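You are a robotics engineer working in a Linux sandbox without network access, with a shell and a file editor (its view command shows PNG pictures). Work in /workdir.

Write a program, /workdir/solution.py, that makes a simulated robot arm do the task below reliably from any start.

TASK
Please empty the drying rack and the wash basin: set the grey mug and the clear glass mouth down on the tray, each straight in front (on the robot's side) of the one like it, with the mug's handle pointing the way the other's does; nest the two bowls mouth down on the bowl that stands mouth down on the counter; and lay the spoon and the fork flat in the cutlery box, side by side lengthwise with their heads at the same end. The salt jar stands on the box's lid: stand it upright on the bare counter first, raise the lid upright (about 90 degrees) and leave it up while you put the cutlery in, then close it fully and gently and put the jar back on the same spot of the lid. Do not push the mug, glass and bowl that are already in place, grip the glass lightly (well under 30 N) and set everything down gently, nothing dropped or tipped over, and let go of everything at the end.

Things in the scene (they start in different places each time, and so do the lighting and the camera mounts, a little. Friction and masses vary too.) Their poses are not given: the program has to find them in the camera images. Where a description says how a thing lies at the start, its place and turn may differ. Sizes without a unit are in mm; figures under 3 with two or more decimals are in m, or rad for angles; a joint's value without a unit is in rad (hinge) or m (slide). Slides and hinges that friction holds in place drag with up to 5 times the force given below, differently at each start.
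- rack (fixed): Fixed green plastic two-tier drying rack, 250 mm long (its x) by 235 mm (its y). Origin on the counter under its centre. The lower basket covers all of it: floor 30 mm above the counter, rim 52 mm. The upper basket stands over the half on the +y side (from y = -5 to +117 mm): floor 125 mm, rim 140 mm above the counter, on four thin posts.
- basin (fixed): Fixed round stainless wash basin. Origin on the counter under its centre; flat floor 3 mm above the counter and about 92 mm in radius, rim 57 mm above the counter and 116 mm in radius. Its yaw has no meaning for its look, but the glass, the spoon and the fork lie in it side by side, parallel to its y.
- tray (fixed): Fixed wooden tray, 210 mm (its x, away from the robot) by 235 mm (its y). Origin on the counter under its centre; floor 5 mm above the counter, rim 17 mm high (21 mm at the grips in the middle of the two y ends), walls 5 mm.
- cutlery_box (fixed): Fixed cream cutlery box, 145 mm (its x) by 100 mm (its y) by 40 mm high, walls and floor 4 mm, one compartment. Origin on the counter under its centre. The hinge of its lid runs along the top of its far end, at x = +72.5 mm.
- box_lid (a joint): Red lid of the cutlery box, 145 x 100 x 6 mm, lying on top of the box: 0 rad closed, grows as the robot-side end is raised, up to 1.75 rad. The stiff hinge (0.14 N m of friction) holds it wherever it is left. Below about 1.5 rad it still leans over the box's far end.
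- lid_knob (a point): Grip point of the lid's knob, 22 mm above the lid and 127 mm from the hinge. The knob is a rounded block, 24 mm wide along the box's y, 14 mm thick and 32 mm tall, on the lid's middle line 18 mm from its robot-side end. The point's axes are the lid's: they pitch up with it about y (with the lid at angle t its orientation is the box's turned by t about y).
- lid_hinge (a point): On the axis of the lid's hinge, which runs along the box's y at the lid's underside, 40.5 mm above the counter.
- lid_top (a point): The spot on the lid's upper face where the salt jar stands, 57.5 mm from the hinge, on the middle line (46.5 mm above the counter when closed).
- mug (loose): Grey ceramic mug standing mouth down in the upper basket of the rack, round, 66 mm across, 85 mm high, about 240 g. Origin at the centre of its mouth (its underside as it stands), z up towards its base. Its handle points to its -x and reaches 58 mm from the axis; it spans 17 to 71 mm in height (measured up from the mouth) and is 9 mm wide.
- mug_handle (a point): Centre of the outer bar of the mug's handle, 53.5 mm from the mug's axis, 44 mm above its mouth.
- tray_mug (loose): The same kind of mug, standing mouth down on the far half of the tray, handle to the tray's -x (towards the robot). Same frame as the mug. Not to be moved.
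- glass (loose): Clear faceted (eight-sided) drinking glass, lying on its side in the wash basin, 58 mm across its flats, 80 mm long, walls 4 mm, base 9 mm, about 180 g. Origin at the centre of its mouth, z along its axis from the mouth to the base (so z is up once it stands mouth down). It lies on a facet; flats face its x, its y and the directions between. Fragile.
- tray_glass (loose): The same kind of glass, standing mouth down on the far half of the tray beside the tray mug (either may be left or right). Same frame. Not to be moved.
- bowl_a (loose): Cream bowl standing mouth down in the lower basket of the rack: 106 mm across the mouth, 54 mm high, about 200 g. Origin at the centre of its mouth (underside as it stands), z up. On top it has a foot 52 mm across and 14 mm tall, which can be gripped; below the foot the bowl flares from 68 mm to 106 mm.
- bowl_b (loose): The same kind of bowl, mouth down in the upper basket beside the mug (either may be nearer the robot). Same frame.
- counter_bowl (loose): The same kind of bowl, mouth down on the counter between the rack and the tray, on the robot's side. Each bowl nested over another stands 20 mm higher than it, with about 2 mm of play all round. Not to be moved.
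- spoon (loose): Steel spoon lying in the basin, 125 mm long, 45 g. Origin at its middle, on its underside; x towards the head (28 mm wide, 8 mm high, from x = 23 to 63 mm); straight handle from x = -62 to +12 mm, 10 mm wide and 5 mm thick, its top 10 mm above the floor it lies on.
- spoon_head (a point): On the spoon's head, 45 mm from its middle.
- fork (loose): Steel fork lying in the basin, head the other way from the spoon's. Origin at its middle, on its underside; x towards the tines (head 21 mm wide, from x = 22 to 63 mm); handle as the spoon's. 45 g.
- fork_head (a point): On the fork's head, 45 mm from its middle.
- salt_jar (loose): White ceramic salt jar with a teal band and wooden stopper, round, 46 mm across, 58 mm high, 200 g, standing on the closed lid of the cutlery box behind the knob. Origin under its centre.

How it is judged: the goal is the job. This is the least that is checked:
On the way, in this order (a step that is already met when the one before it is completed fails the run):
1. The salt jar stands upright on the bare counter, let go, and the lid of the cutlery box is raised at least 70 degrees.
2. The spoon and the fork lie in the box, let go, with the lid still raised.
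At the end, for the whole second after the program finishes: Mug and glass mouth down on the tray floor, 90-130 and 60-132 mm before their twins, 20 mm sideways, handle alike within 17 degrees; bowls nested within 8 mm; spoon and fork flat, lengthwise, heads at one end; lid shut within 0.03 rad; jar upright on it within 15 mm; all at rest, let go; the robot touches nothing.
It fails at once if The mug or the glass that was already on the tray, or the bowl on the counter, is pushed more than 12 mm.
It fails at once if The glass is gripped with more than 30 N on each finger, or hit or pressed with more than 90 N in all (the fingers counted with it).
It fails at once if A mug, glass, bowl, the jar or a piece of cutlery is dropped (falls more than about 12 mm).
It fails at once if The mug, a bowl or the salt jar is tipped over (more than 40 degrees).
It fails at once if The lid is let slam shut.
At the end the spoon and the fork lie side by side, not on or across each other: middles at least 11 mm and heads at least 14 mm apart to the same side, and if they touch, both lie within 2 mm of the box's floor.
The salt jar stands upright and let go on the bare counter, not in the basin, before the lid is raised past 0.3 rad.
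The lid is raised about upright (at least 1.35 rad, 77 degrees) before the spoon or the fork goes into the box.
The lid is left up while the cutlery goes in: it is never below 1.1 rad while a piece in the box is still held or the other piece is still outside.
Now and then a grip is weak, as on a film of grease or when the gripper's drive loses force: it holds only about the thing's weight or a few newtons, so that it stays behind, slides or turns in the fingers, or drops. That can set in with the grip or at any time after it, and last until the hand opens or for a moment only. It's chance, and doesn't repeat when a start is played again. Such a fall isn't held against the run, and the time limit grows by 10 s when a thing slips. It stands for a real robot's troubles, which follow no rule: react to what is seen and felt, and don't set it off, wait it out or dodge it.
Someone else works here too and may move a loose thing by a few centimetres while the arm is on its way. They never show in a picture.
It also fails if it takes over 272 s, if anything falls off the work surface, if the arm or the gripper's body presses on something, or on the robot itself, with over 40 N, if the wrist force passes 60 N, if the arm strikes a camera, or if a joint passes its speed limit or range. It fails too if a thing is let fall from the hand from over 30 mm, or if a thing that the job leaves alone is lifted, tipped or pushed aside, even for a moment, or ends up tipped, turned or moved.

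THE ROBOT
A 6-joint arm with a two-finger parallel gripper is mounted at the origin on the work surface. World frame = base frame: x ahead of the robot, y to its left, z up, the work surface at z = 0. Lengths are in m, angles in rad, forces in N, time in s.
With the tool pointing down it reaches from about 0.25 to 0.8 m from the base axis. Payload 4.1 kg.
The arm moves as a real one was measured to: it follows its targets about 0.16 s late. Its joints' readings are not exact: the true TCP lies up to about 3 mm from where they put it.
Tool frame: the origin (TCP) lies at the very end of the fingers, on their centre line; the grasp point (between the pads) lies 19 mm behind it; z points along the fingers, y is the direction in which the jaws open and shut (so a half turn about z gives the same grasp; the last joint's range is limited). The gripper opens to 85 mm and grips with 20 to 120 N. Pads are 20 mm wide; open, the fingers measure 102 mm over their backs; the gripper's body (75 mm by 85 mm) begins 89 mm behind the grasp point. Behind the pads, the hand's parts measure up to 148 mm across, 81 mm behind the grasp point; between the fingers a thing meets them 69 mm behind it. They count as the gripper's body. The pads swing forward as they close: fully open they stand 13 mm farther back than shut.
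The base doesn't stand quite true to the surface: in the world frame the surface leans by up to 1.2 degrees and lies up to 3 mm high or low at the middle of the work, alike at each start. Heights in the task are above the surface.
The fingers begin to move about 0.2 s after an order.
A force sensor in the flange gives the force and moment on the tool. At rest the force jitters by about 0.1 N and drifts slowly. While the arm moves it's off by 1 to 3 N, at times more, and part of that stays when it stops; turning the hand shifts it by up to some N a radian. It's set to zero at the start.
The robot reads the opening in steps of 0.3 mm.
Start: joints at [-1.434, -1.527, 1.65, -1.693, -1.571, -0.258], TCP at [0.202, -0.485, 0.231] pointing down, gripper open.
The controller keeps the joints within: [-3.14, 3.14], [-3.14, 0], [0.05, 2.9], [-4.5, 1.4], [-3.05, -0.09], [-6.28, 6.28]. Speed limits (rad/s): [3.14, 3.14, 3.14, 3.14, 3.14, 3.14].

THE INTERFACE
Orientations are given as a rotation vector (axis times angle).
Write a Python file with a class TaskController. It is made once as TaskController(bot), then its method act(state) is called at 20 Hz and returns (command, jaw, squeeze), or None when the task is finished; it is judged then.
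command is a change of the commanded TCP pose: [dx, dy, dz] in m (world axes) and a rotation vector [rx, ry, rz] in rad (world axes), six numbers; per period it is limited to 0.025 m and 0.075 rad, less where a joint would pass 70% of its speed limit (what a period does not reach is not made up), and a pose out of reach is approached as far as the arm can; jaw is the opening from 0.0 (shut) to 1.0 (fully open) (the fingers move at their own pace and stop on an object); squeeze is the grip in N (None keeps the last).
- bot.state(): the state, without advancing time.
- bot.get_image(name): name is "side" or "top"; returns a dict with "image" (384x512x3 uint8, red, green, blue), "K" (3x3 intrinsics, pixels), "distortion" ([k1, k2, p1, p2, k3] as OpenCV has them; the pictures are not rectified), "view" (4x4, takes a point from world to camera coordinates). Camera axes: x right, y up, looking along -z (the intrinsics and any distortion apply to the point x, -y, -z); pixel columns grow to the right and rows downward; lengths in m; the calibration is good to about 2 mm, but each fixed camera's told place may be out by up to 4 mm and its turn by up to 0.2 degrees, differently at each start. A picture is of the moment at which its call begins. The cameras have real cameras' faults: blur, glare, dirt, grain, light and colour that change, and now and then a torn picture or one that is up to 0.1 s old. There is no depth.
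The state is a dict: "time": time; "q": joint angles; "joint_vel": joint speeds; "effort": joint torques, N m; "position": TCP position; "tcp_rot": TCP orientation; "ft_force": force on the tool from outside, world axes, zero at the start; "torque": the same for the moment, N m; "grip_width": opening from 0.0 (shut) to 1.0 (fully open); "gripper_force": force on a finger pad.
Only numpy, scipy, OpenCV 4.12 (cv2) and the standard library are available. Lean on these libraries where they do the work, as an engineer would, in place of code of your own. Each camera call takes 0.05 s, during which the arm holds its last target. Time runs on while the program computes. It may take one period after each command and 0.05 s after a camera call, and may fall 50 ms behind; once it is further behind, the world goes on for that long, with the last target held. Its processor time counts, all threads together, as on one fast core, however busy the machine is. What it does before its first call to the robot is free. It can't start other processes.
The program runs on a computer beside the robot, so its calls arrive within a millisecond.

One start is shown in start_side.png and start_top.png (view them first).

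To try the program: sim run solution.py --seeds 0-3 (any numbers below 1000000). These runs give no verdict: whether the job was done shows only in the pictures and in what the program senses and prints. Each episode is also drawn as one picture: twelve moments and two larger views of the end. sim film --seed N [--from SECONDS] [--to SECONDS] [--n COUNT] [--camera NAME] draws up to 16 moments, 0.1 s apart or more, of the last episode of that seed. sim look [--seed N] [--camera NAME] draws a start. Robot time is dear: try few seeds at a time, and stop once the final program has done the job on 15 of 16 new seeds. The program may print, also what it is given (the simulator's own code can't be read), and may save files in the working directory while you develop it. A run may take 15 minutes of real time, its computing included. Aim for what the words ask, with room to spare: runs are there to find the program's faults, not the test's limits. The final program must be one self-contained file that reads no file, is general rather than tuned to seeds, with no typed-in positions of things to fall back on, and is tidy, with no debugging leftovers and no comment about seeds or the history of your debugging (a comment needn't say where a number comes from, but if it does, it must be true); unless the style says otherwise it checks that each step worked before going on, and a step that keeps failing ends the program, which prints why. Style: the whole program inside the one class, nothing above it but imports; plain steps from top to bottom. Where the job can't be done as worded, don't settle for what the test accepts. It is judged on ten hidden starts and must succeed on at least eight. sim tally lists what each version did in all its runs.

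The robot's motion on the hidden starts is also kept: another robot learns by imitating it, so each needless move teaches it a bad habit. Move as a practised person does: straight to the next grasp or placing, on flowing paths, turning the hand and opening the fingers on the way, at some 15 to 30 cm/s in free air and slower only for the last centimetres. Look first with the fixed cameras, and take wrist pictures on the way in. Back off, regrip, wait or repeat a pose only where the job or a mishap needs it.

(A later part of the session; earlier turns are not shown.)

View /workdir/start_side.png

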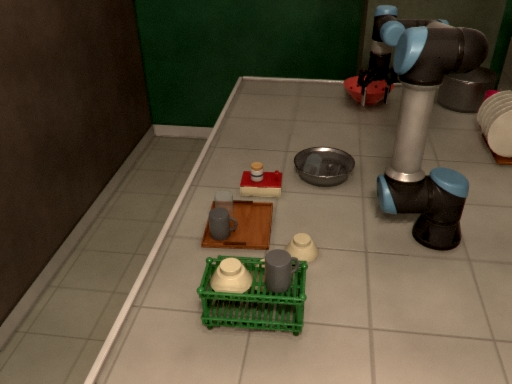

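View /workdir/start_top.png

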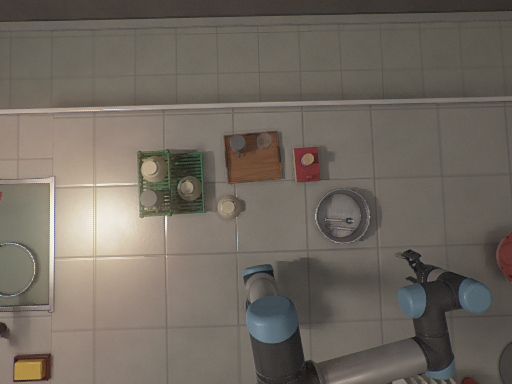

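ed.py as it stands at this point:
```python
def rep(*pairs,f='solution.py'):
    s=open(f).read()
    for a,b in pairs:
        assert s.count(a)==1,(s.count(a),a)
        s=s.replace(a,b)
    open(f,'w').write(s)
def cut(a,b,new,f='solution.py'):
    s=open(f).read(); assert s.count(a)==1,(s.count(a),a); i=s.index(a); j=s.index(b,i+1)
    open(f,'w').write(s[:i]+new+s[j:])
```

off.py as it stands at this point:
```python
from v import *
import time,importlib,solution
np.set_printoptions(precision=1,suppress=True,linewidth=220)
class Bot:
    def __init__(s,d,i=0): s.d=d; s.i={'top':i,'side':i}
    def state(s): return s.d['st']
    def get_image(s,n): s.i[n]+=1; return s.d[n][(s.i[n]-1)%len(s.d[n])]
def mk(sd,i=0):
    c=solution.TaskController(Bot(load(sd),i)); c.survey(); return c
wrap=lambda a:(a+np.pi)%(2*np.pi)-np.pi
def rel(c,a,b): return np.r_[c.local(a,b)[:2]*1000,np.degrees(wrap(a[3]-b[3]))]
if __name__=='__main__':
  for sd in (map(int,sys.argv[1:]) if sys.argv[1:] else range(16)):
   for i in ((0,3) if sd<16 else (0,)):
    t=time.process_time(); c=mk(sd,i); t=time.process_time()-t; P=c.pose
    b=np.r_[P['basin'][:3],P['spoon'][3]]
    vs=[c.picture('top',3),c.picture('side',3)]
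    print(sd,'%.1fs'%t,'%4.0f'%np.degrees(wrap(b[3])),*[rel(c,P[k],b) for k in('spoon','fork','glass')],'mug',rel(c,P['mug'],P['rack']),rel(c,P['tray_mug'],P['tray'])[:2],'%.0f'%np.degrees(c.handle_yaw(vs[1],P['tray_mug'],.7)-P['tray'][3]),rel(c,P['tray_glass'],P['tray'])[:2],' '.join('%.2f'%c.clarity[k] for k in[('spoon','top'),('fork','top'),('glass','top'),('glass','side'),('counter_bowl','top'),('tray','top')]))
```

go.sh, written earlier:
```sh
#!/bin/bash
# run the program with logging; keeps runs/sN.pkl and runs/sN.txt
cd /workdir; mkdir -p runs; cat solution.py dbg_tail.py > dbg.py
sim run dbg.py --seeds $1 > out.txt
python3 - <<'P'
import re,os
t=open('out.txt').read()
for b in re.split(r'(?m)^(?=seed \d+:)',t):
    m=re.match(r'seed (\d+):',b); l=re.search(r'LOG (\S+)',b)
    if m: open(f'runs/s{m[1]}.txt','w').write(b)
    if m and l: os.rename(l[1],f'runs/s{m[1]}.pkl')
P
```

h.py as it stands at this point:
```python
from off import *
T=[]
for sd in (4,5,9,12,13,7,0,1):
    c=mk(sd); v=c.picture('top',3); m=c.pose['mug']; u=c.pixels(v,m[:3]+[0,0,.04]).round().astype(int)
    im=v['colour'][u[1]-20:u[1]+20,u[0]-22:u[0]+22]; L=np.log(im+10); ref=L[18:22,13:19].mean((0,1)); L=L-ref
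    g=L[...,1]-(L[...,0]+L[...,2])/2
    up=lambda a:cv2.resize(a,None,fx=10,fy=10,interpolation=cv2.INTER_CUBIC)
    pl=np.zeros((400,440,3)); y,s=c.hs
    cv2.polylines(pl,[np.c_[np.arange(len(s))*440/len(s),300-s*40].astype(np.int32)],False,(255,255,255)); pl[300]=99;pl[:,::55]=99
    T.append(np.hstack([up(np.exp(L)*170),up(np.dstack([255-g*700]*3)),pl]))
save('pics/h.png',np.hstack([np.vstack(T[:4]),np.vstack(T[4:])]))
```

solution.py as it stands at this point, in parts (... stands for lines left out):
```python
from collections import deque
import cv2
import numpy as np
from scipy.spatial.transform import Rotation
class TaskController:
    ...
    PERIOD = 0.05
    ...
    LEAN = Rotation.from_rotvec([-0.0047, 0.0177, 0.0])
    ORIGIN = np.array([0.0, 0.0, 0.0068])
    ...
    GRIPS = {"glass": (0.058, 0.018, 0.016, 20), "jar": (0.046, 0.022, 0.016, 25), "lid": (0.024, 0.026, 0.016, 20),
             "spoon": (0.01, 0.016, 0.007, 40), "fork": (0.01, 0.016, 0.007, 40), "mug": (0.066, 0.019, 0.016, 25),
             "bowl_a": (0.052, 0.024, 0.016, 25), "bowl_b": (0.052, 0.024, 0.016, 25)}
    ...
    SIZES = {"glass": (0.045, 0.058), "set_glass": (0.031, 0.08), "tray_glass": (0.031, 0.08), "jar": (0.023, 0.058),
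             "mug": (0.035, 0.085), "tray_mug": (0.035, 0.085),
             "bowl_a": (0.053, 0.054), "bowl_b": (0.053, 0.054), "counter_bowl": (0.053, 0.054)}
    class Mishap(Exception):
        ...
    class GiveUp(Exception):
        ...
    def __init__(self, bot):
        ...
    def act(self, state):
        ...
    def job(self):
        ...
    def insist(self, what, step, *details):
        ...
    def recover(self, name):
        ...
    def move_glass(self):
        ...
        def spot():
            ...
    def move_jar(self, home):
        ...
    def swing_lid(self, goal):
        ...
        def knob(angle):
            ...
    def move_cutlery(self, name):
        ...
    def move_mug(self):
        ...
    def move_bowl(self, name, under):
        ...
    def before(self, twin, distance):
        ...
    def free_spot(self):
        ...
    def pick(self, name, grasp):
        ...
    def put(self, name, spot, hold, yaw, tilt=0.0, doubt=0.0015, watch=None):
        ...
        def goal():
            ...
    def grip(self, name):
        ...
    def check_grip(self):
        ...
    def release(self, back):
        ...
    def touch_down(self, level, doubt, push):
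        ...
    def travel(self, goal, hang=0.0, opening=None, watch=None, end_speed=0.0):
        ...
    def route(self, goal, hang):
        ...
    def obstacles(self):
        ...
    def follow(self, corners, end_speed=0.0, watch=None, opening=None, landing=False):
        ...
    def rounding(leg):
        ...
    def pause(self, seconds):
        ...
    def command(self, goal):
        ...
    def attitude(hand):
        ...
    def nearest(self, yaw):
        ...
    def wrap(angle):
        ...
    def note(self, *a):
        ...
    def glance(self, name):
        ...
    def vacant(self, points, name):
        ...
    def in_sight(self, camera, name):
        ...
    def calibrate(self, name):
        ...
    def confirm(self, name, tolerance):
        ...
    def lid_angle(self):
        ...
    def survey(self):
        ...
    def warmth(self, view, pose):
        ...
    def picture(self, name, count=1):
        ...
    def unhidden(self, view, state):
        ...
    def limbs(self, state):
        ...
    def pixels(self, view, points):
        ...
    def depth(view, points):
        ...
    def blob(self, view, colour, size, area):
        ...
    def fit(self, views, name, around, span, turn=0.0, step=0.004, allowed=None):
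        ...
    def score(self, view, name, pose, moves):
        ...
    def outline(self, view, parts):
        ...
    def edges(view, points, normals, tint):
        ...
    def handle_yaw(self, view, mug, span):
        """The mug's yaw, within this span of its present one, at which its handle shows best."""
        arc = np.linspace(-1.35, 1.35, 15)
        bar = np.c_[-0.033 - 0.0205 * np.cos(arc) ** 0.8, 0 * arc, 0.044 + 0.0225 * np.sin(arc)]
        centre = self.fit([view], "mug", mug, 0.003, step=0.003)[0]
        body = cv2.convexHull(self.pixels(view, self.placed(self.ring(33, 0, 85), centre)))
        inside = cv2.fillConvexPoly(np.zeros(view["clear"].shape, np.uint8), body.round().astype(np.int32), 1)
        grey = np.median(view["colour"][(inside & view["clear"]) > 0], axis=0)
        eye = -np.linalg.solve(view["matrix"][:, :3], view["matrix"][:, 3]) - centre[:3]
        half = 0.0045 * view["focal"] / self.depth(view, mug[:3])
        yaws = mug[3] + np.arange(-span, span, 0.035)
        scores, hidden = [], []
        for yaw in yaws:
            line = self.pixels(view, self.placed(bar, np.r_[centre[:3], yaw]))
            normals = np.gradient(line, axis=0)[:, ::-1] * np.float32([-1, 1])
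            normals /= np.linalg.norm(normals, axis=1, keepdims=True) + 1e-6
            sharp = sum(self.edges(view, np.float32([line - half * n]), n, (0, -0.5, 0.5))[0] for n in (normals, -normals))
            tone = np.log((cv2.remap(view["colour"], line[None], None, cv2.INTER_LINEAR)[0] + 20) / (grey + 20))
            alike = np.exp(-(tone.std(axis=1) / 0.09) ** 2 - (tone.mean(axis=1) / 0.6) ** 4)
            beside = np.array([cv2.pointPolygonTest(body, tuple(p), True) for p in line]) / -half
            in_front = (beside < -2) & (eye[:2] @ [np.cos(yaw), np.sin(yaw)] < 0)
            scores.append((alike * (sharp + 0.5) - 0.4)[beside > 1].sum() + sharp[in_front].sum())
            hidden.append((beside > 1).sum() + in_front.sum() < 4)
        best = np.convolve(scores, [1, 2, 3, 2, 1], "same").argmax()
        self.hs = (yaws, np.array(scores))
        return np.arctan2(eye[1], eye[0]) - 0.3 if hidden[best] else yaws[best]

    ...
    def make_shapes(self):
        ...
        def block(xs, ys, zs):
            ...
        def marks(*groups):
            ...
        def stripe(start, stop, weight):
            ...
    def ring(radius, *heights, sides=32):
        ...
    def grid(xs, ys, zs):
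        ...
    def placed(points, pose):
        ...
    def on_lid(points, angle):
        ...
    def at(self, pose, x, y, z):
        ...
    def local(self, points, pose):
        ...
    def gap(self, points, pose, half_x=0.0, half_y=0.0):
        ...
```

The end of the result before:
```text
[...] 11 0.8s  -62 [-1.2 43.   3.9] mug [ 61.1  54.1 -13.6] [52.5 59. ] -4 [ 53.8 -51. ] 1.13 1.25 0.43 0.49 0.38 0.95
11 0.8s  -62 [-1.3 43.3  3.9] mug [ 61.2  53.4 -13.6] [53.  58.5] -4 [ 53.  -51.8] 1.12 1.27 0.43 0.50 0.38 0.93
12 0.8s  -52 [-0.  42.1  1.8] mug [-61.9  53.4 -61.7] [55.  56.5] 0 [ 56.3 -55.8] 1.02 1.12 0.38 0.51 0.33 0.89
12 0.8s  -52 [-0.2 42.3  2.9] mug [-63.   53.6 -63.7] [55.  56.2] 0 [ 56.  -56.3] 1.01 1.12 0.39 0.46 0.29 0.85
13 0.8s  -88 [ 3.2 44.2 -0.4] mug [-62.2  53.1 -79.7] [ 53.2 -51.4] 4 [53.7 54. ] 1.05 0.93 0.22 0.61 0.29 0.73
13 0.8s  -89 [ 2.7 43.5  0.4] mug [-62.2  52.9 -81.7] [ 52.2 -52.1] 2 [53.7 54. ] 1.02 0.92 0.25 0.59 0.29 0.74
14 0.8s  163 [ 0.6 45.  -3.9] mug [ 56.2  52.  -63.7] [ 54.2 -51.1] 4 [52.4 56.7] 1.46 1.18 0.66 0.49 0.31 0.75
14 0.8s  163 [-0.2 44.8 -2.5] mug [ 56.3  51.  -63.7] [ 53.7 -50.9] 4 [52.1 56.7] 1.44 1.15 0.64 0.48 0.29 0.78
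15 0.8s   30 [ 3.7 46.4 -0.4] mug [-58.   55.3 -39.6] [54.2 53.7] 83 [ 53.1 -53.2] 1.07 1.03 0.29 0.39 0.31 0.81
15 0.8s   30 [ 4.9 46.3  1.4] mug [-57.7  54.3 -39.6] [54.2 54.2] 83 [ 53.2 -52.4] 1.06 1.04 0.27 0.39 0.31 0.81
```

```bash
cd /workdir; python3 - <<'E'
from ed import *
rep(("alike = np.exp(-(tone.std(axis=1) / 0.09) ** 2 - (tone.mean(axis=1) / 0.6) ** 4)","alike = np.exp(-(tone.std(axis=1) / 0.13) ** 4)"),
("(alike * (sharp + 0.5) - 0.4)[beside > 1].sum() + sharp[in_front].sum()","(alike * (sharp + 0.3) - 0.4)[beside > 1].sum() + (sharp - 0.1)[in_front].sum()"))
E
cat > h.py <<'E'
from off import *
T=[]
for sd in range(16):
    c=mk(sd); v=c.picture('side',3); m=c.pose['mug']; u=c.pixels(v,m[:3]+[0,0,.04]).round().astype(int)
    im=v['colour'][u[1]-28:u[1]+28,u[0]-28:u[0]+28]; im=cv2.resize(im/np.median(im[22:34,22:34],axis=(0,1))*90,None,fx=5,fy=5,interpolation=cv2.INTER_CUBIC)
    arc = np.linspace(-1.35, 1.35, 15)
    bar = np.c_[-0.033 - 0.0205 * np.cos(arc) ** 0.8, 0 * arc, 0.044 + 0.0225 * np.sin(arc)]
    for q in c.pixels(v,c.placed(bar,m)): cv2.circle(im,tuple(((q-u+28.5)*5).astype(int)),1,(255,0,0),-1)
    pl=np.zeros((280,200,3)); y,s=c.hs
    cv2.polylines(pl,[np.c_[np.arange(len(s))*200/len(s),180-s*20].astype(np.int32)],False,(255,255,255)); pl[180]=99;pl[:,::50]=99
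    T.append(np.hstack([im,pl])); print(sd,'%.0f %.0f'%(np.degrees(m[3]),np.degrees(c.handle_yaw(v,c.pose['tray_mug'],.7)-c.pose['tray'][3])),end='; ')
save('pics/h.png',np.vstack([np.hstack(T[i*4:i*4+4]) for i in range(4)]))
E
python3 h.py; ./go.sh 2; cat out.txt
```

View /workdir/pics/h.png

```text
0 26 0; 1 -97 85; 2 -29 0; 3 -62 0; 4 -77 4; 5 -79 -2; 6 -60 2; 7 23 4; 8 23 0; 9 -68 4; 10 -24 8; 11 -21 -2; 12 -65 0; 13 -17 2; 14 -56 2; 15 -41 4; seed 2: ran (20.02 s, 0.42 s of it while the program computed)
  peaks (forces smoothed over 0.04 s; joint_speed as a share of its limit): {'wrist_N': 39.78, 'joint_speed': 0.66}
  printed:
    LOG runs/17589776113.pkl
    0.8    glance glass side [-0.2  0. ] 0.72 0.72 0.73 dist 0.40
    1.1    glance glass side [-0.2  0. ] 0.72 0.72 0.73 dist 0.38
    1.5    glance glass side [-0.2  0. ] 0.73 0.73 0.73 dist 0.31
    1.8    glance glass side [-0.2  0. ] 0.74 0.74 0.73 dist 0.23
    2.2    glance glass side [-0.2  0. ] 0.72 0.72 0.73 dist 0.16
    2.5    glance glass side [-0.2  0. ] 0.70 0.70 0.73 dist 0.08
    3.6 glass grip 56.76 22.73 [ 0.9 -0.3  4.5]
    8.8 glass touched True 4.15 [-0.7 -1.1  5.5]
    9.5 confirm set_glass [ 6.2 -2.8] 0.59 0.92
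    9.6    glance jar top [ 0.5 -0.3] 0.76 0.76 0.78 dist 0.33
    10.0    glance jar top [ 0.  -0.3] 0.77 0.77 0.78 dist 0.31
    10.3 calib set_glass [6.2 0.3] [-0.6  0.8  0. ] -3.38 0.74
    11.4    glance jar side [0.  3.3] 0.47 0.47 0.51 dist 0.10
    12.6 jar grip 42.71 25.09 [-0.2  0.3  4.6]
    15.2 jar touched True -2.20 [-2.9  1.  10.5]
    16.0 confirm jar [11.  -5.3] 0.13 0.58
    18.7 lid grip 30.67 19.17 [ -5.1 -38.3   7.4]
    18.7 s, trying to raise the lid: ('it is not in the fingers', 'lid').
    Stopped: todo.
seed 2 drawn, picture: /workdir/pics/film_22_2.png
1 run
```

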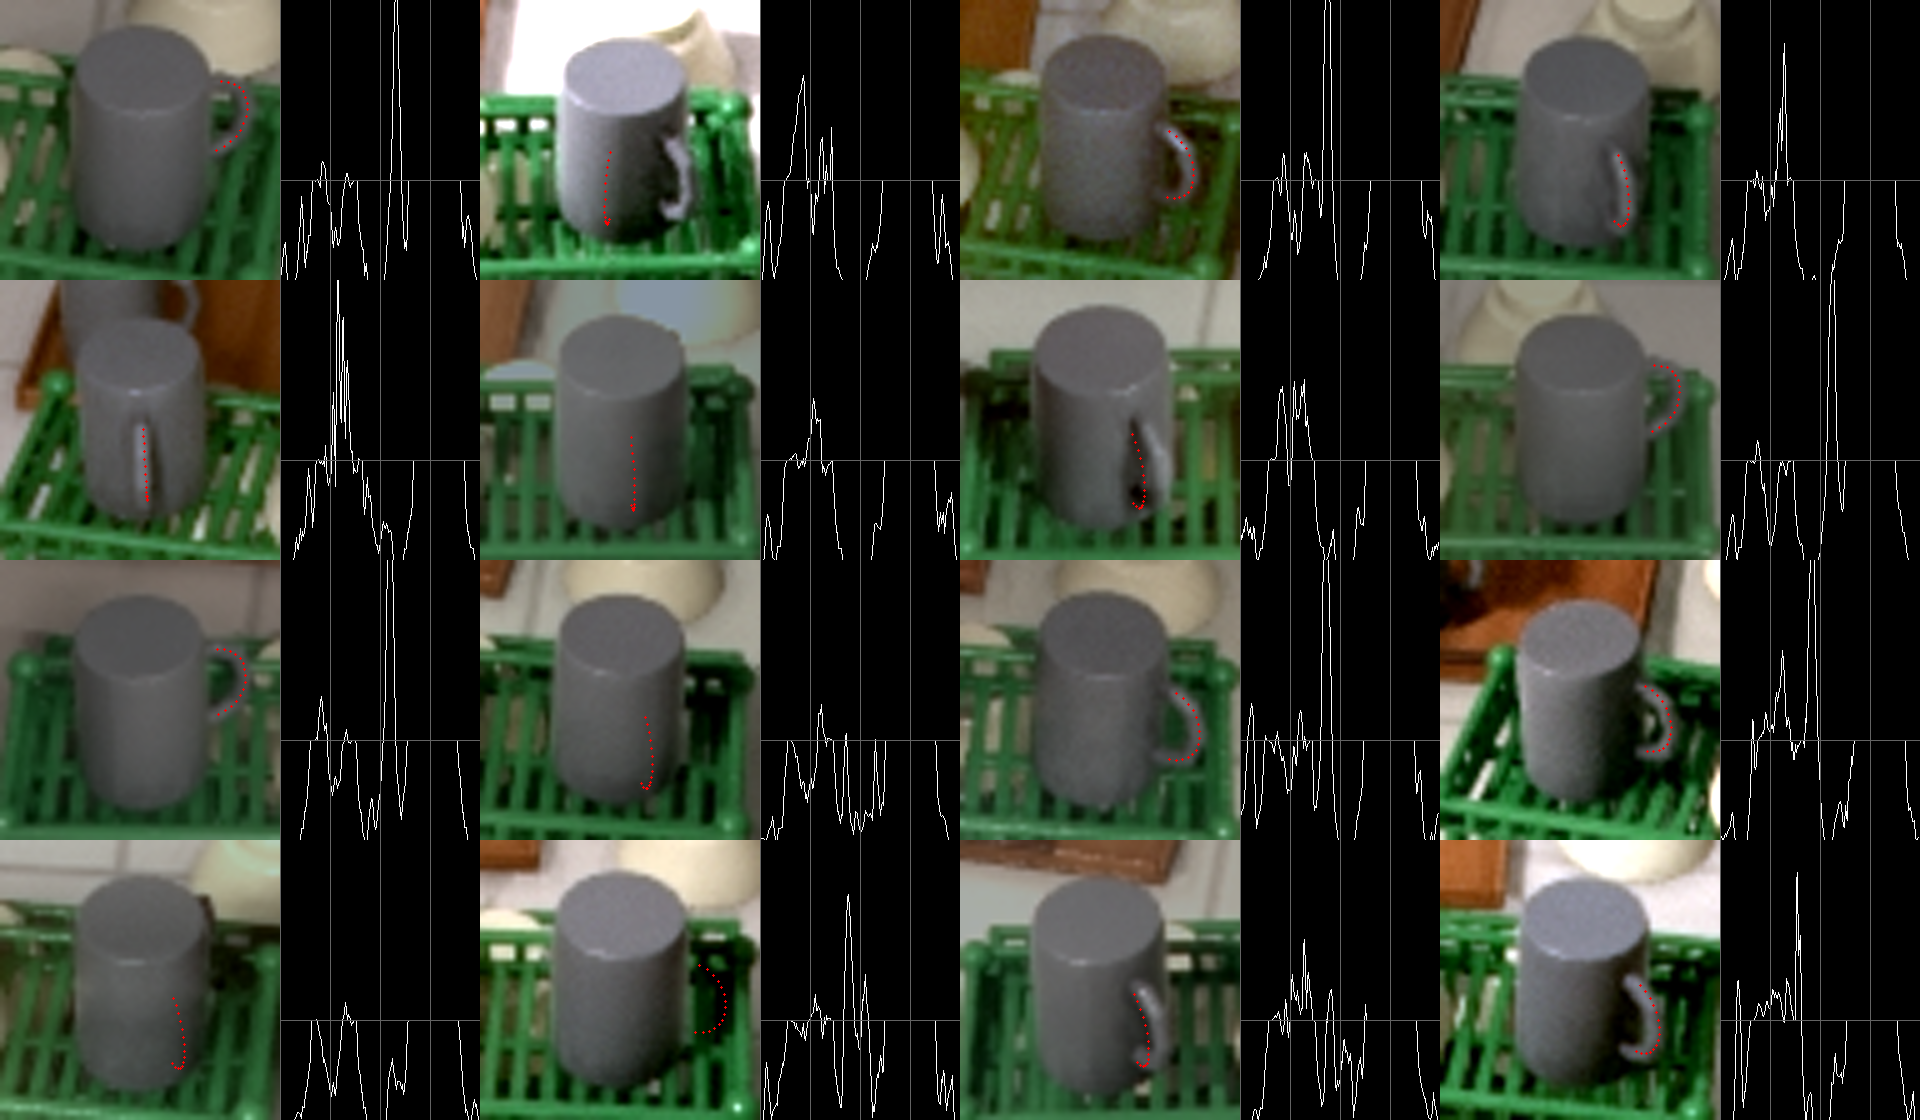

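```bash
cd /workdir; cat > rl.py <<'E'
from off import *
def rd(sd):
    f=open(f'runs/s{sd}.pkl','rb'); I=[];S=[]
    while 1:
        try: r=pickle.load(f)
        except Exception: break
        if r[0]=='im': I.append(r[1:])
        else: S.append(dict(r[1],**r[2]))
    return I,S
def trace(sd,a,b,k=1):
    for s in [s for s in rd(sd)[1] if a<=s['time']<=b][::k]:
        print('%.2f'%s['time'],s['hand']*1000,s['target']*[1000,1000,1000,57.3,57.3],'w %.1f g %.1f'%(s['grip_width']*85,s['gripper_force']),s['ft_force'],s['torque']*100)
def start(sd):
    I,S=rd(sd); d=dict(st=S[0],top=[i[2] for i in I if i[0]=='top'][:3],side=[i[2] for i in I if i[0]=='side'][:3])
    c=solution.TaskController(Bot(d)); c.state=S[0]; c.survey(); return c,I,S
def pic(c,i,S=None):
    c.bot=Bot({'st':i[1],i[0]:[i[2]]}); c.state=i[1]
    if S:
        s=min(S,key=lambda s:abs(s['time']-i[1]['time'])); c.pose=s['pose']; c.bias=s['bias']; c.hand=s['hand']; c.lid=s['lid']; c.target=s['target']
    return c.picture(i[0])
def show(sd,a,b,name,cam=None,r=40,n=12):
    c,I,S=start(sd); T=[]
    L=[i for i in I if a<=i[1]['time']<=b and cam in(None,i[0])]
    for j in np.unique(np.linspace(0,len(L)-1,n).astype(int)):
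        i=L[j]; v=pic(c,i,S); p=c.pose[name] if isinstance(name,str) else np.array(name); u=c.pixels(v,p[:3]+[0,0,.03])
        im=cv2.getRectSubPix(v['colour'],(2*r,2*r),tuple(u)); k=240/r
        im=cv2.resize(im/np.percentile(im,90)*220,(480,480),interpolation=cv2.INTER_CUBIC)
        for nm,p in c.pose.items():
            sh=c.shapes[nm]
            q=c.pixels(v,c.placed(c.grid([-.062,0,.063],[0],[.007]),p)) if isinstance(sh,dict) else c.outline(v,[c.placed(x,p) for x in sh[0]])[0][::3]
            for q in q: cv2.circle(im,tuple(((q-u+r)*k).astype(int)),1,(255,255,0),-1)
        cv2.putText(im,'%.1f'%i[1]['time'],(5,25),0,.8,(255,0,255),2); T.append(im)
    T+=[T[0]*0]*(-len(T)%4); save('pics/h.png',np.vstack([np.hstack(T[i:i+4]) for i in range(0,len(T),4)]))
E
python3 -c "
from rl import *
trace(2,2.8,4.2,2);trace(2,7.8,9.3,2);trace(2,12,13.2,2);trace(2,14.3,15.6);trace(2,18,19)
I,S=rd(2);print(S[-1]['bias'],S[-1]['shift']*1000,S[-1]['bias']['top']*1000, max((abs(s['joint_vel']).max()/3.14,s['time']) for s in S))
"; sim film --seed 2 --from 2.5 --to 19 --n 16
```

View /workdir/pics/film_22_2.png

```text
2.82 [ 474.1 -308.    36.7] [ 471.2 -299.6   24.2  -69.8   35. ] w 76.0 g 0.0 [-0.9 -1.  -1.5] [-86.9 -38.    1.9]
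2.92 [ 472.5 -303.3   29.7] [ 470.5 -297.8   21.4  -69.8   35. ] w 76.0 g 0.0 [ 0.4 -0.1 -1.4] [-88.1 -35.7   3.3]
3.02 [ 471.4 -300.2   25.1] [ 470.1 -296.5   19.4  -69.8   35. ] w 76.0 g 0.0 [ 0.2 -1.  -0.8] [-90.2 -36.5   4.8]
3.12 [ 470.6 -298.1   22. ] [ 469.9 -296.1   18.9  -69.8   35. ] w 76.0 g 0.0 [ 0.5 -0.8 -0.6] [-90.9 -38.2   4.3]
3.22 [ 470.2 -296.9   20.1] [ 469.9 -296.1   18.9  -69.8   35. ] w 76.0 g 0.0 [ 0.3 -1.4 -0.4] [-89.  -36.3   3.3]
3.32 [ 470.  -296.3   19.3] [ 469.9 -296.1   18.9  -69.8   35. ] w 76.0 g 0.0 [ 0.5 -1.2  0.1] [-88.  -34.5   4.2]
3.42 [ 469.9 -296.3   19. ] [ 469.9 -296.1   18.9  -69.8   35. ] w 62.8 g 0.3 [ 0.1 -1.4 -0. ] [-89.6 -12.6  18.8]
3.52 [ 470.  -296.2   19.2] [ 469.9 -296.1   18.9  -69.8   35. ] w 56.8 g 22.7 [ 1.5 -1.5  4.4] [-33.8 -21.4   0.7]
3.62 [ 470.  -296.2   19.2] [ 469.9 -296.1   20.1  -69.8   35. ] w 56.8 g 22.7 [ 1.2 -1.4  4.2] [-34.4 -21.1  -0.6]
3.72 [ 470.  -296.2   19.3] [ 469.9 -296.1   26.4  -69.8   35. ] w 56.8 g 22.3 [ 0.8 -1.6 -1.8] [-116.1  -48.5    1.7]
3.82 [ 469.8 -296.1   21.4] [ 469.9 -296.1   37.6  -69.8   35. ] w 56.8 g 22.2 [-0.2 -0.4 -2.5] [-131.5  -51.6    3.4]
3.92 [ 469.8 -296.1   27.8] [ 469.9 -296.1   53.9  -69.8   35. ] w 56.8 g 22.2 [-0.1 -0.4 -3.1] [-129.7  -51.6    3.6]
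4.02 [ 469.8 -296.1   38.9] [ 469.9 -296.1   75.1  -69.8   35. ] w 56.8 g 22.2 [ 0.1 -1.  -4.9] [-129.5  -53.2    5.7]
4.12 [ 469.9 -296.2   55. ] [ 469.9 -296.1  101.4  -69.8   35. ] w 56.8 g 22.2 [-0.7 -1.  -3.1] [-132.4  -50.3    2.1]
7.82 [580.6 157.6  56.7] [580.7 157.7  53.2  35.  -55. ] w 56.8 g 22.3 [-2.1  1.4 -1.7] [-109.4  154.6   -2.5]
7.92 [580.6 157.6  54.6] [580.7 157.7  52.6  35.  -55. ] w 56.8 g 22.3 [-1.6  0.7 -1.6] [-109.8  153.7   -0.1]
8.02 [580.6 157.6  53.3] [580.7 157.7  52.   35.  -55. ] w 56.8 g 22.3 [-1.4  0.5 -1. ] [-109.   154.8   -0.4]
8.12 [580.6 157.6  52.5] [580.7 157.7  51.4  35.  -55. ] w 56.8 g 22.3 [-1.5  1.4 -0.7] [-110.4  152.7   -1.7]
8.22 [580.6 157.6  51.8] [580.7 157.7  50.8  35.  -55. ] w 56.8 g 22.3 [-1.7  1.1 -1. ] [-108.7  151.2   -1.1]
8.32 [580.6 157.7  51.2] [580.7 157.7  50.2  35.  -55. ] w 56.8 g 22.3 [-1.7  1.1 -1.3] [-109.2  152.7   -1. ]
8.42 [580.6 157.6  50.6] [580.7 157.7  49.6  35.  -55. ] w 56.8 g 22.3 [-1.4  1.  -1.2] [-108.5  153.    -0.8]
8.52 [580.6 157.6  50. ] [580.7 157.7  49.   35.  -55. ] w 56.8 g 22.3 [-1.2  0.7 -1.2] [-108.9  153.    -0.4]
8.62 [580.6 157.6  49.4] [580.7 157.7  48.4  35.  -55. ] w 56.8 g 22.3 [-1.7  0.4 -1.5] [-109.9  151.    -0.5]
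8.72 [580.7 157.7  49. ] [580.7 157.7  49.   35.  -55. ] w 56.8 g 22.5 [-2.   0.3  2.6] [-49.7  85.5   0. ]
8.82 [580.8 157.7  49. ] [580.7 157.7  49.   35.  -55. ] w 56.8 g 22.5 [-1.8  0.1  4.1] [-21.7  59.5   5.4]
8.92 [580.8 157.7  49.1] [580.7 157.7  49.   35.  -55. ] w 56.8 g 22.3 [-0.8  0.6  1.5] [-50.8  88.1  -0.2]
9.02 [580.7 157.7  49. ] [580.7 157.7  49.   35.  -55. ] w 62.8 g 0.0 [-1.2  0.4  0.8] [-79.6 112.2  -1.3]
9.12 [580.7 157.6  49. ] [578.2 155.9  51.2  35.  -55. ] w 74.0 g 0.0 [-1.   0.8  1. ] [-80.8 111.2  -1.7]
9.22 [579.9 157.2  49.6] [572.3 151.8  56.2  35.  -55. ] w 74.0 g 0.0 [-0.9  0.7 -0.1] [-80.6 110.9  -1.4]
12.02 [ 614.7 -173.3   70.2] [ 616.  -182.9   68.5   91.4    0. ] w 67.9 g 0.0 [-1.8  1.1 -0. ] [-4.8  0.3 -0.1]
12.12 [ 614.7 -173.2   67.4] [ 616.  -182.9   68.5   91.4    0. ] w 67.9 g 0.0 [-1.9  1.4 -0.9] [-4.4  3.2  0.7]
12.22 [ 614.7 -173.3   66.2] [ 616.  -182.9   68.5   91.4    0. ] w 67.9 g 0.0 [-1.7  1.3 -0. ] [-4.9  0.8  1.1]
12.32 [ 614.7 -173.2   65.8] [ 616.  -182.9   68.5   91.4    0. ] w 62.2 g 0.0 [-2.   1.2 -0.2] [-6.6  1.7  2.3]
12.42 [ 614.7 -173.3   65.7] [ 616.  -182.9   68.5   91.4    0. ] w 47.3 g 0.0 [-1.9  1.2 -0.2] [-4.9  2.   1.8]
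12.52 [ 614.9 -173.4   66. ] [ 616.  -182.9   68.5   91.4    0. ] w 42.7 g 25.1 [-2.1  1.3  4.4] [-5.5 10.5  0.5]
12.62 [ 615.  -173.4   66.1] [ 616.  -182.9   69.8   91.4    0. ] w 42.7 g 25.1 [-2.   1.6  4.5] [-6.4 12.4  2.2]
12.72 [ 614.9 -173.4   66.2] [ 616.  -182.9   76.    91.4    0. ] w 42.7 g 24.7 [-1.4  1.   0.6] [-13.6 -11.    1.4]
12.82 [ 614.5 -173.1   68. ] [ 616.  -182.9   87.3   91.4    0. ] w 42.7 g 25.1 [-2.6  1.4 -2.1] [-3.6  1.9  1.8]
12.92 [ 614.5 -173.1   74.4] [ 615.6 -182.7  103.5   91.4    0. ] w 42.7 g 25.1 [-2.7  0.9 -2.6] [-3.1  2.1  0.5]
13.02 [ 614.5 -173.1   85.5] [ 603.3 -177.3  119.    91.4    0. ] w 42.7 g 25.1 [-1.8  1.5 -3.2] [-7.1 -3.2  3. ]
13.12 [ 611.1 -171.8  100.4] [ 580.4 -167.3  126.8   91.4    0. ] w 42.7 g 25.1 [-0.9  0.6 -1.7] [-14.2 -21.2   0.4]
14.32 [442.9 -97.8  36.9] [ 444.3 -107.5   31.5   91.4    0. ] w 42.7 g 25.1 [-1.9  2.6 -1.7] [-4.4  2.   2.5]
14.37 [442.9 -97.8  34.6] [ 444.3 -107.5   29.5   91.4    0. ] w 42.7 g 25.1 [-1.9  1.  -1.6] [-4.   0.6  1.7]
14.42 [442.9 -97.8  32.6] [ 444.3 -107.5   28.    91.4    0. ] w 42.7 g 25.1 [-1.6  1.5 -1.6] [-4.3  2.5  2.4]
14.47 [442.9 -97.9  30.6] [ 444.3 -107.5   26.9   91.4    0. ] w 42.7 g 25.1 [-2.   1.4 -1.8] [-4.9  2.3  2. ]
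14.52 [443.  -97.9  28.8] [ 444.3 -107.5   26.    91.4    0. ] w 42.7 g 25.1 [-2.   1.4 -2. ] [-4.8  2.2  3.2]
14.57 [442.9 -97.8  27.1] [ 444.3 -107.5   25.4   91.4    0. ] w 42.7 g 25.1 [-2.3  2.  -1.2] [-4.2  1.5  2. ]
14.62 [442.9 -97.8  25.6] [ 444.3 -107.5   24.9   91.4    0. ] w 42.7 g 25.1 [-2.   2.1 -1.3] [-4.8  0.4  2.7]
14.67 [442.9 -97.8  24.4] [ 444.3 -107.5   24.6   91.4    0. ] w 42.7 g 25.1 [-1.5  2.  -1.3] [-4.3  2.1  2. ]
14.72 [442.9 -97.8  23.5] [ 444.3 -107.5   24.3   91.4    0. ] w 42.7 g 25.1 [-1.4  1.3 -2.3] [-3.9  2.3  2.6]
14.77 [442.9 -97.8  22.8] [ 444.3 -107.5   24.    91.4    0. ] w 42.7 g 25.1 [-2.   1.8 -2.1] [-4.2  2.9  1.1]
14.82 [442.9 -97.8  22.2] [ 444.3 -107.5   23.7   91.4    0. ] w 42.7 g 25.1 [-2.5  1.2 -2.1] [-4.2  2.4  2.4]
14.87 [442.9 -97.8  21.8] [ 444.3 -107.5   23.4   91.4    0. ] w 42.7 g 25.1 [-2.2  1.2 -1.7] [-4.1  1.2  1.6]
14.92 [442.9 -97.8  21.4] [ 444.3 -107.5   23.1   91.4    0. ] w 42.7 g 25.1 [-2.5  1.3 -1.8] [-2.6  1.1  3.3]
14.97 [442.9 -97.8  21. ] [ 444.3 -107.5   22.8   91.4    0. ] w 42.7 g 25.1 [-2.2  1.6 -1.6] [-6.4  2.   2.6]
15.02 [442.9 -97.8  20.7] [ 444.3 -107.5   22.5   91.4    0. ] w 42.7 g 25.1 [-2.6  1.5 -1.7] [-4.4  1.5  1.7]
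15.07 [442.9 -97.9  20.4] [ 444.3 -107.5   22.2   91.4    0. ] w 42.7 g 25.1 [-2.6  2.2 -1.4] [-4.1  0.7  3.4]
15.12 [442.9 -97.8  20.1] [ 444.3 -107.5   21.9   91.4    0. ] w 42.7 g 25.1 [-3.   1.9 -1.6] [-4.1  1.8  2.7]
15.17 [442.9 -97.9  19.8] [ 444.3 -107.5   19.8   91.4    0. ] w 42.7 g 25.7 [-3.9  2.7  4.2] [15.8 37.8  1.1]
15.22 [443.2 -98.   19.8] [ 444.3 -107.5   19.8   91.4    0. ] w 42.7 g 26.2 [-4.4  2.9  9.1] [24.9 67.4 -0.9]
15.27 [443.5 -98.2  19.5] [ 444.3 -107.5   19.8   91.4    0. ] w 42.7 g 27.6 [-6.3  3.9 22.8] [ 60.1 147.6  -3.4]
15.32 [443.9 -98.5  19.4] [ 444.3 -107.5   19.8   91.4    0. ] w 42.7 g 28.7 [-7.8  5.6 33.9] [ 83.7 203.   -3. ]
15.37 [444.2 -98.7  19.3] [ 444.3 -107.5   19.8   91.4    0. ] w 42.7 g 29.3 [-8.1  6.1 39.1] [ 96.5 233.1  -3.6]
15.42 [444.5 -98.8  19.3] [ 444.3 -107.5   19.8   91.4    0. ] w 42.7 g 29.5 [-8.2  6.1 42. ] [103.1 248.8  -3.6]
15.47 [443.8 -98.3  18.3] [ 444.3 -107.5   19.8   91.4    0. ] w 48.7 g 0.0 [-2.4  1.7  1.1] [-3.1  0.   4.1]
15.52 [443.2 -98.   17.4] [ 444.3 -107.5   21.1   91.4    0. ] w 56.2 g 0.0 [-2.7  2.1  0.9] [-4.9  1.7  3.3]
15.57 [443.  -97.9  17.1] [ 444.3 -107.5   23.6   91.4    0. ] w 61.6 g 0.0 [-2.6  2.3  1. ] [-6.3 -0.2  2.3]
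18.02 [ 540.4 -175.4   63.9] [ 541.8 -185.1   59.6    1.4    0. ] w 49.9 g 0.0 [0.1 0.2 0.4] [4.6 4.9 0.9]
18.07 [ 540.5 -175.5   61.8] [ 541.8 -185.1   58.7    1.4    0. ] w 49.9 g 0.0 [0.1 1.1 1.1] [ 1.7  1.9 -0.4]
18.12 [ 540.5 -175.5   59.9] [ 541.8 -185.1   58.5    1.4    0. ] w 49.9 g 0.0 [0.  1.8 0.2] [ 3.5  3.8 -0.4]
18.17 [ 540.4 -175.5   58.4] [ 541.8 -185.1   58.5    1.4    0. ] w 49.9 g 0.0 [0.6 1.5 0.5] [ 2.4  3.7 -0.5]
18.22 [ 540.4 -175.5   57.3] [ 541.8 -185.1   58.5    1.4    0. ] w 49.9 g 0.0 [0.3 1.6 0.8] [ 2.5  3.2 -0.9]
18.27 [ 540.5 -175.5   56.6] [ 541.8 -185.1   58.5    1.4    0. ] w 49.9 g 0.0 [0.1 2.  0.9] [ 1.2  2.9 -0.3]
18.32 [ 540.4 -175.5   56.1] [ 541.8 -185.1   58.5    1.4    0. ] w 49.9 g 0.0 [0.3 2.  0.7] [ 2.   4.5 -1. ]
18.37 [ 540.5 -175.5   55.9] [ 541.8 -185.1   58.5    1.4    0. ] w 49.9 g 0.0 [-0.1  2.   1.1] [0.6 2.1 0.3]
18.42 [ 540.5 -175.9   55.9] [ 541.8 -185.1   58.5    1.4    0. ] w 44.1 g 6.7 [ -3.7 -11.9  10. ] [-419.5   92.7   -9.3]
18.47 [ 540.6 -178.2   56.8] [ 541.8 -185.1   58.5    1.4    0. ] w 37.0 g 15.4 [ -7.  -29.4  12.1] [-929.9  196.3  -19.4]
18.52 [ 540.6 -180.3   57.5] [ 541.8 -185.1   58.5    1.4    0. ] w 31.8 g 19.4 [ -5.8 -37.    7.7] [-1148.    169.2   -17.5]
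18.57 [ 540.6 -180.8   57.6] [ 541.8 -185.1   58.5    1.4    0. ] w 31.0 g 19.2 [ -5.3 -36.2   8.2] [-1129.2   157.2   -14. ]
18.62 [ 540.6 -180.9   57.6] [ 541.8 -185.1   58.5    1.4    0. ] w 30.7 g 19.2 [ -5.5 -36.3   8.4] [-1124.8   153.7   -14.4]
18.67 [ 540.6 -181.    57.6] [ 541.8 -185.1   58.5    1.4    0. ] w 30.7 g 19.2 [ -5.1 -36.1   8.5] [-1126.2   153.7   -13.6]
18.72 [ 540.6 -181.    57.6] [ 541.8 -185.1   58.5    1.4    0. ] w 30.7 g 19.2 [ -5.1 -36.3   8.4] [-1126.2   152.3   -14.1]
{'top': array([-0., -0.,  0.]), 'side': array([0., 0., 0.])} [ 1.7 -2.5  0. ] [-1.2 -1.3  0. ] (np.float64(0.6494970981744714), 9.9667)
picture: /workdir/pics/part_0_2.png
```

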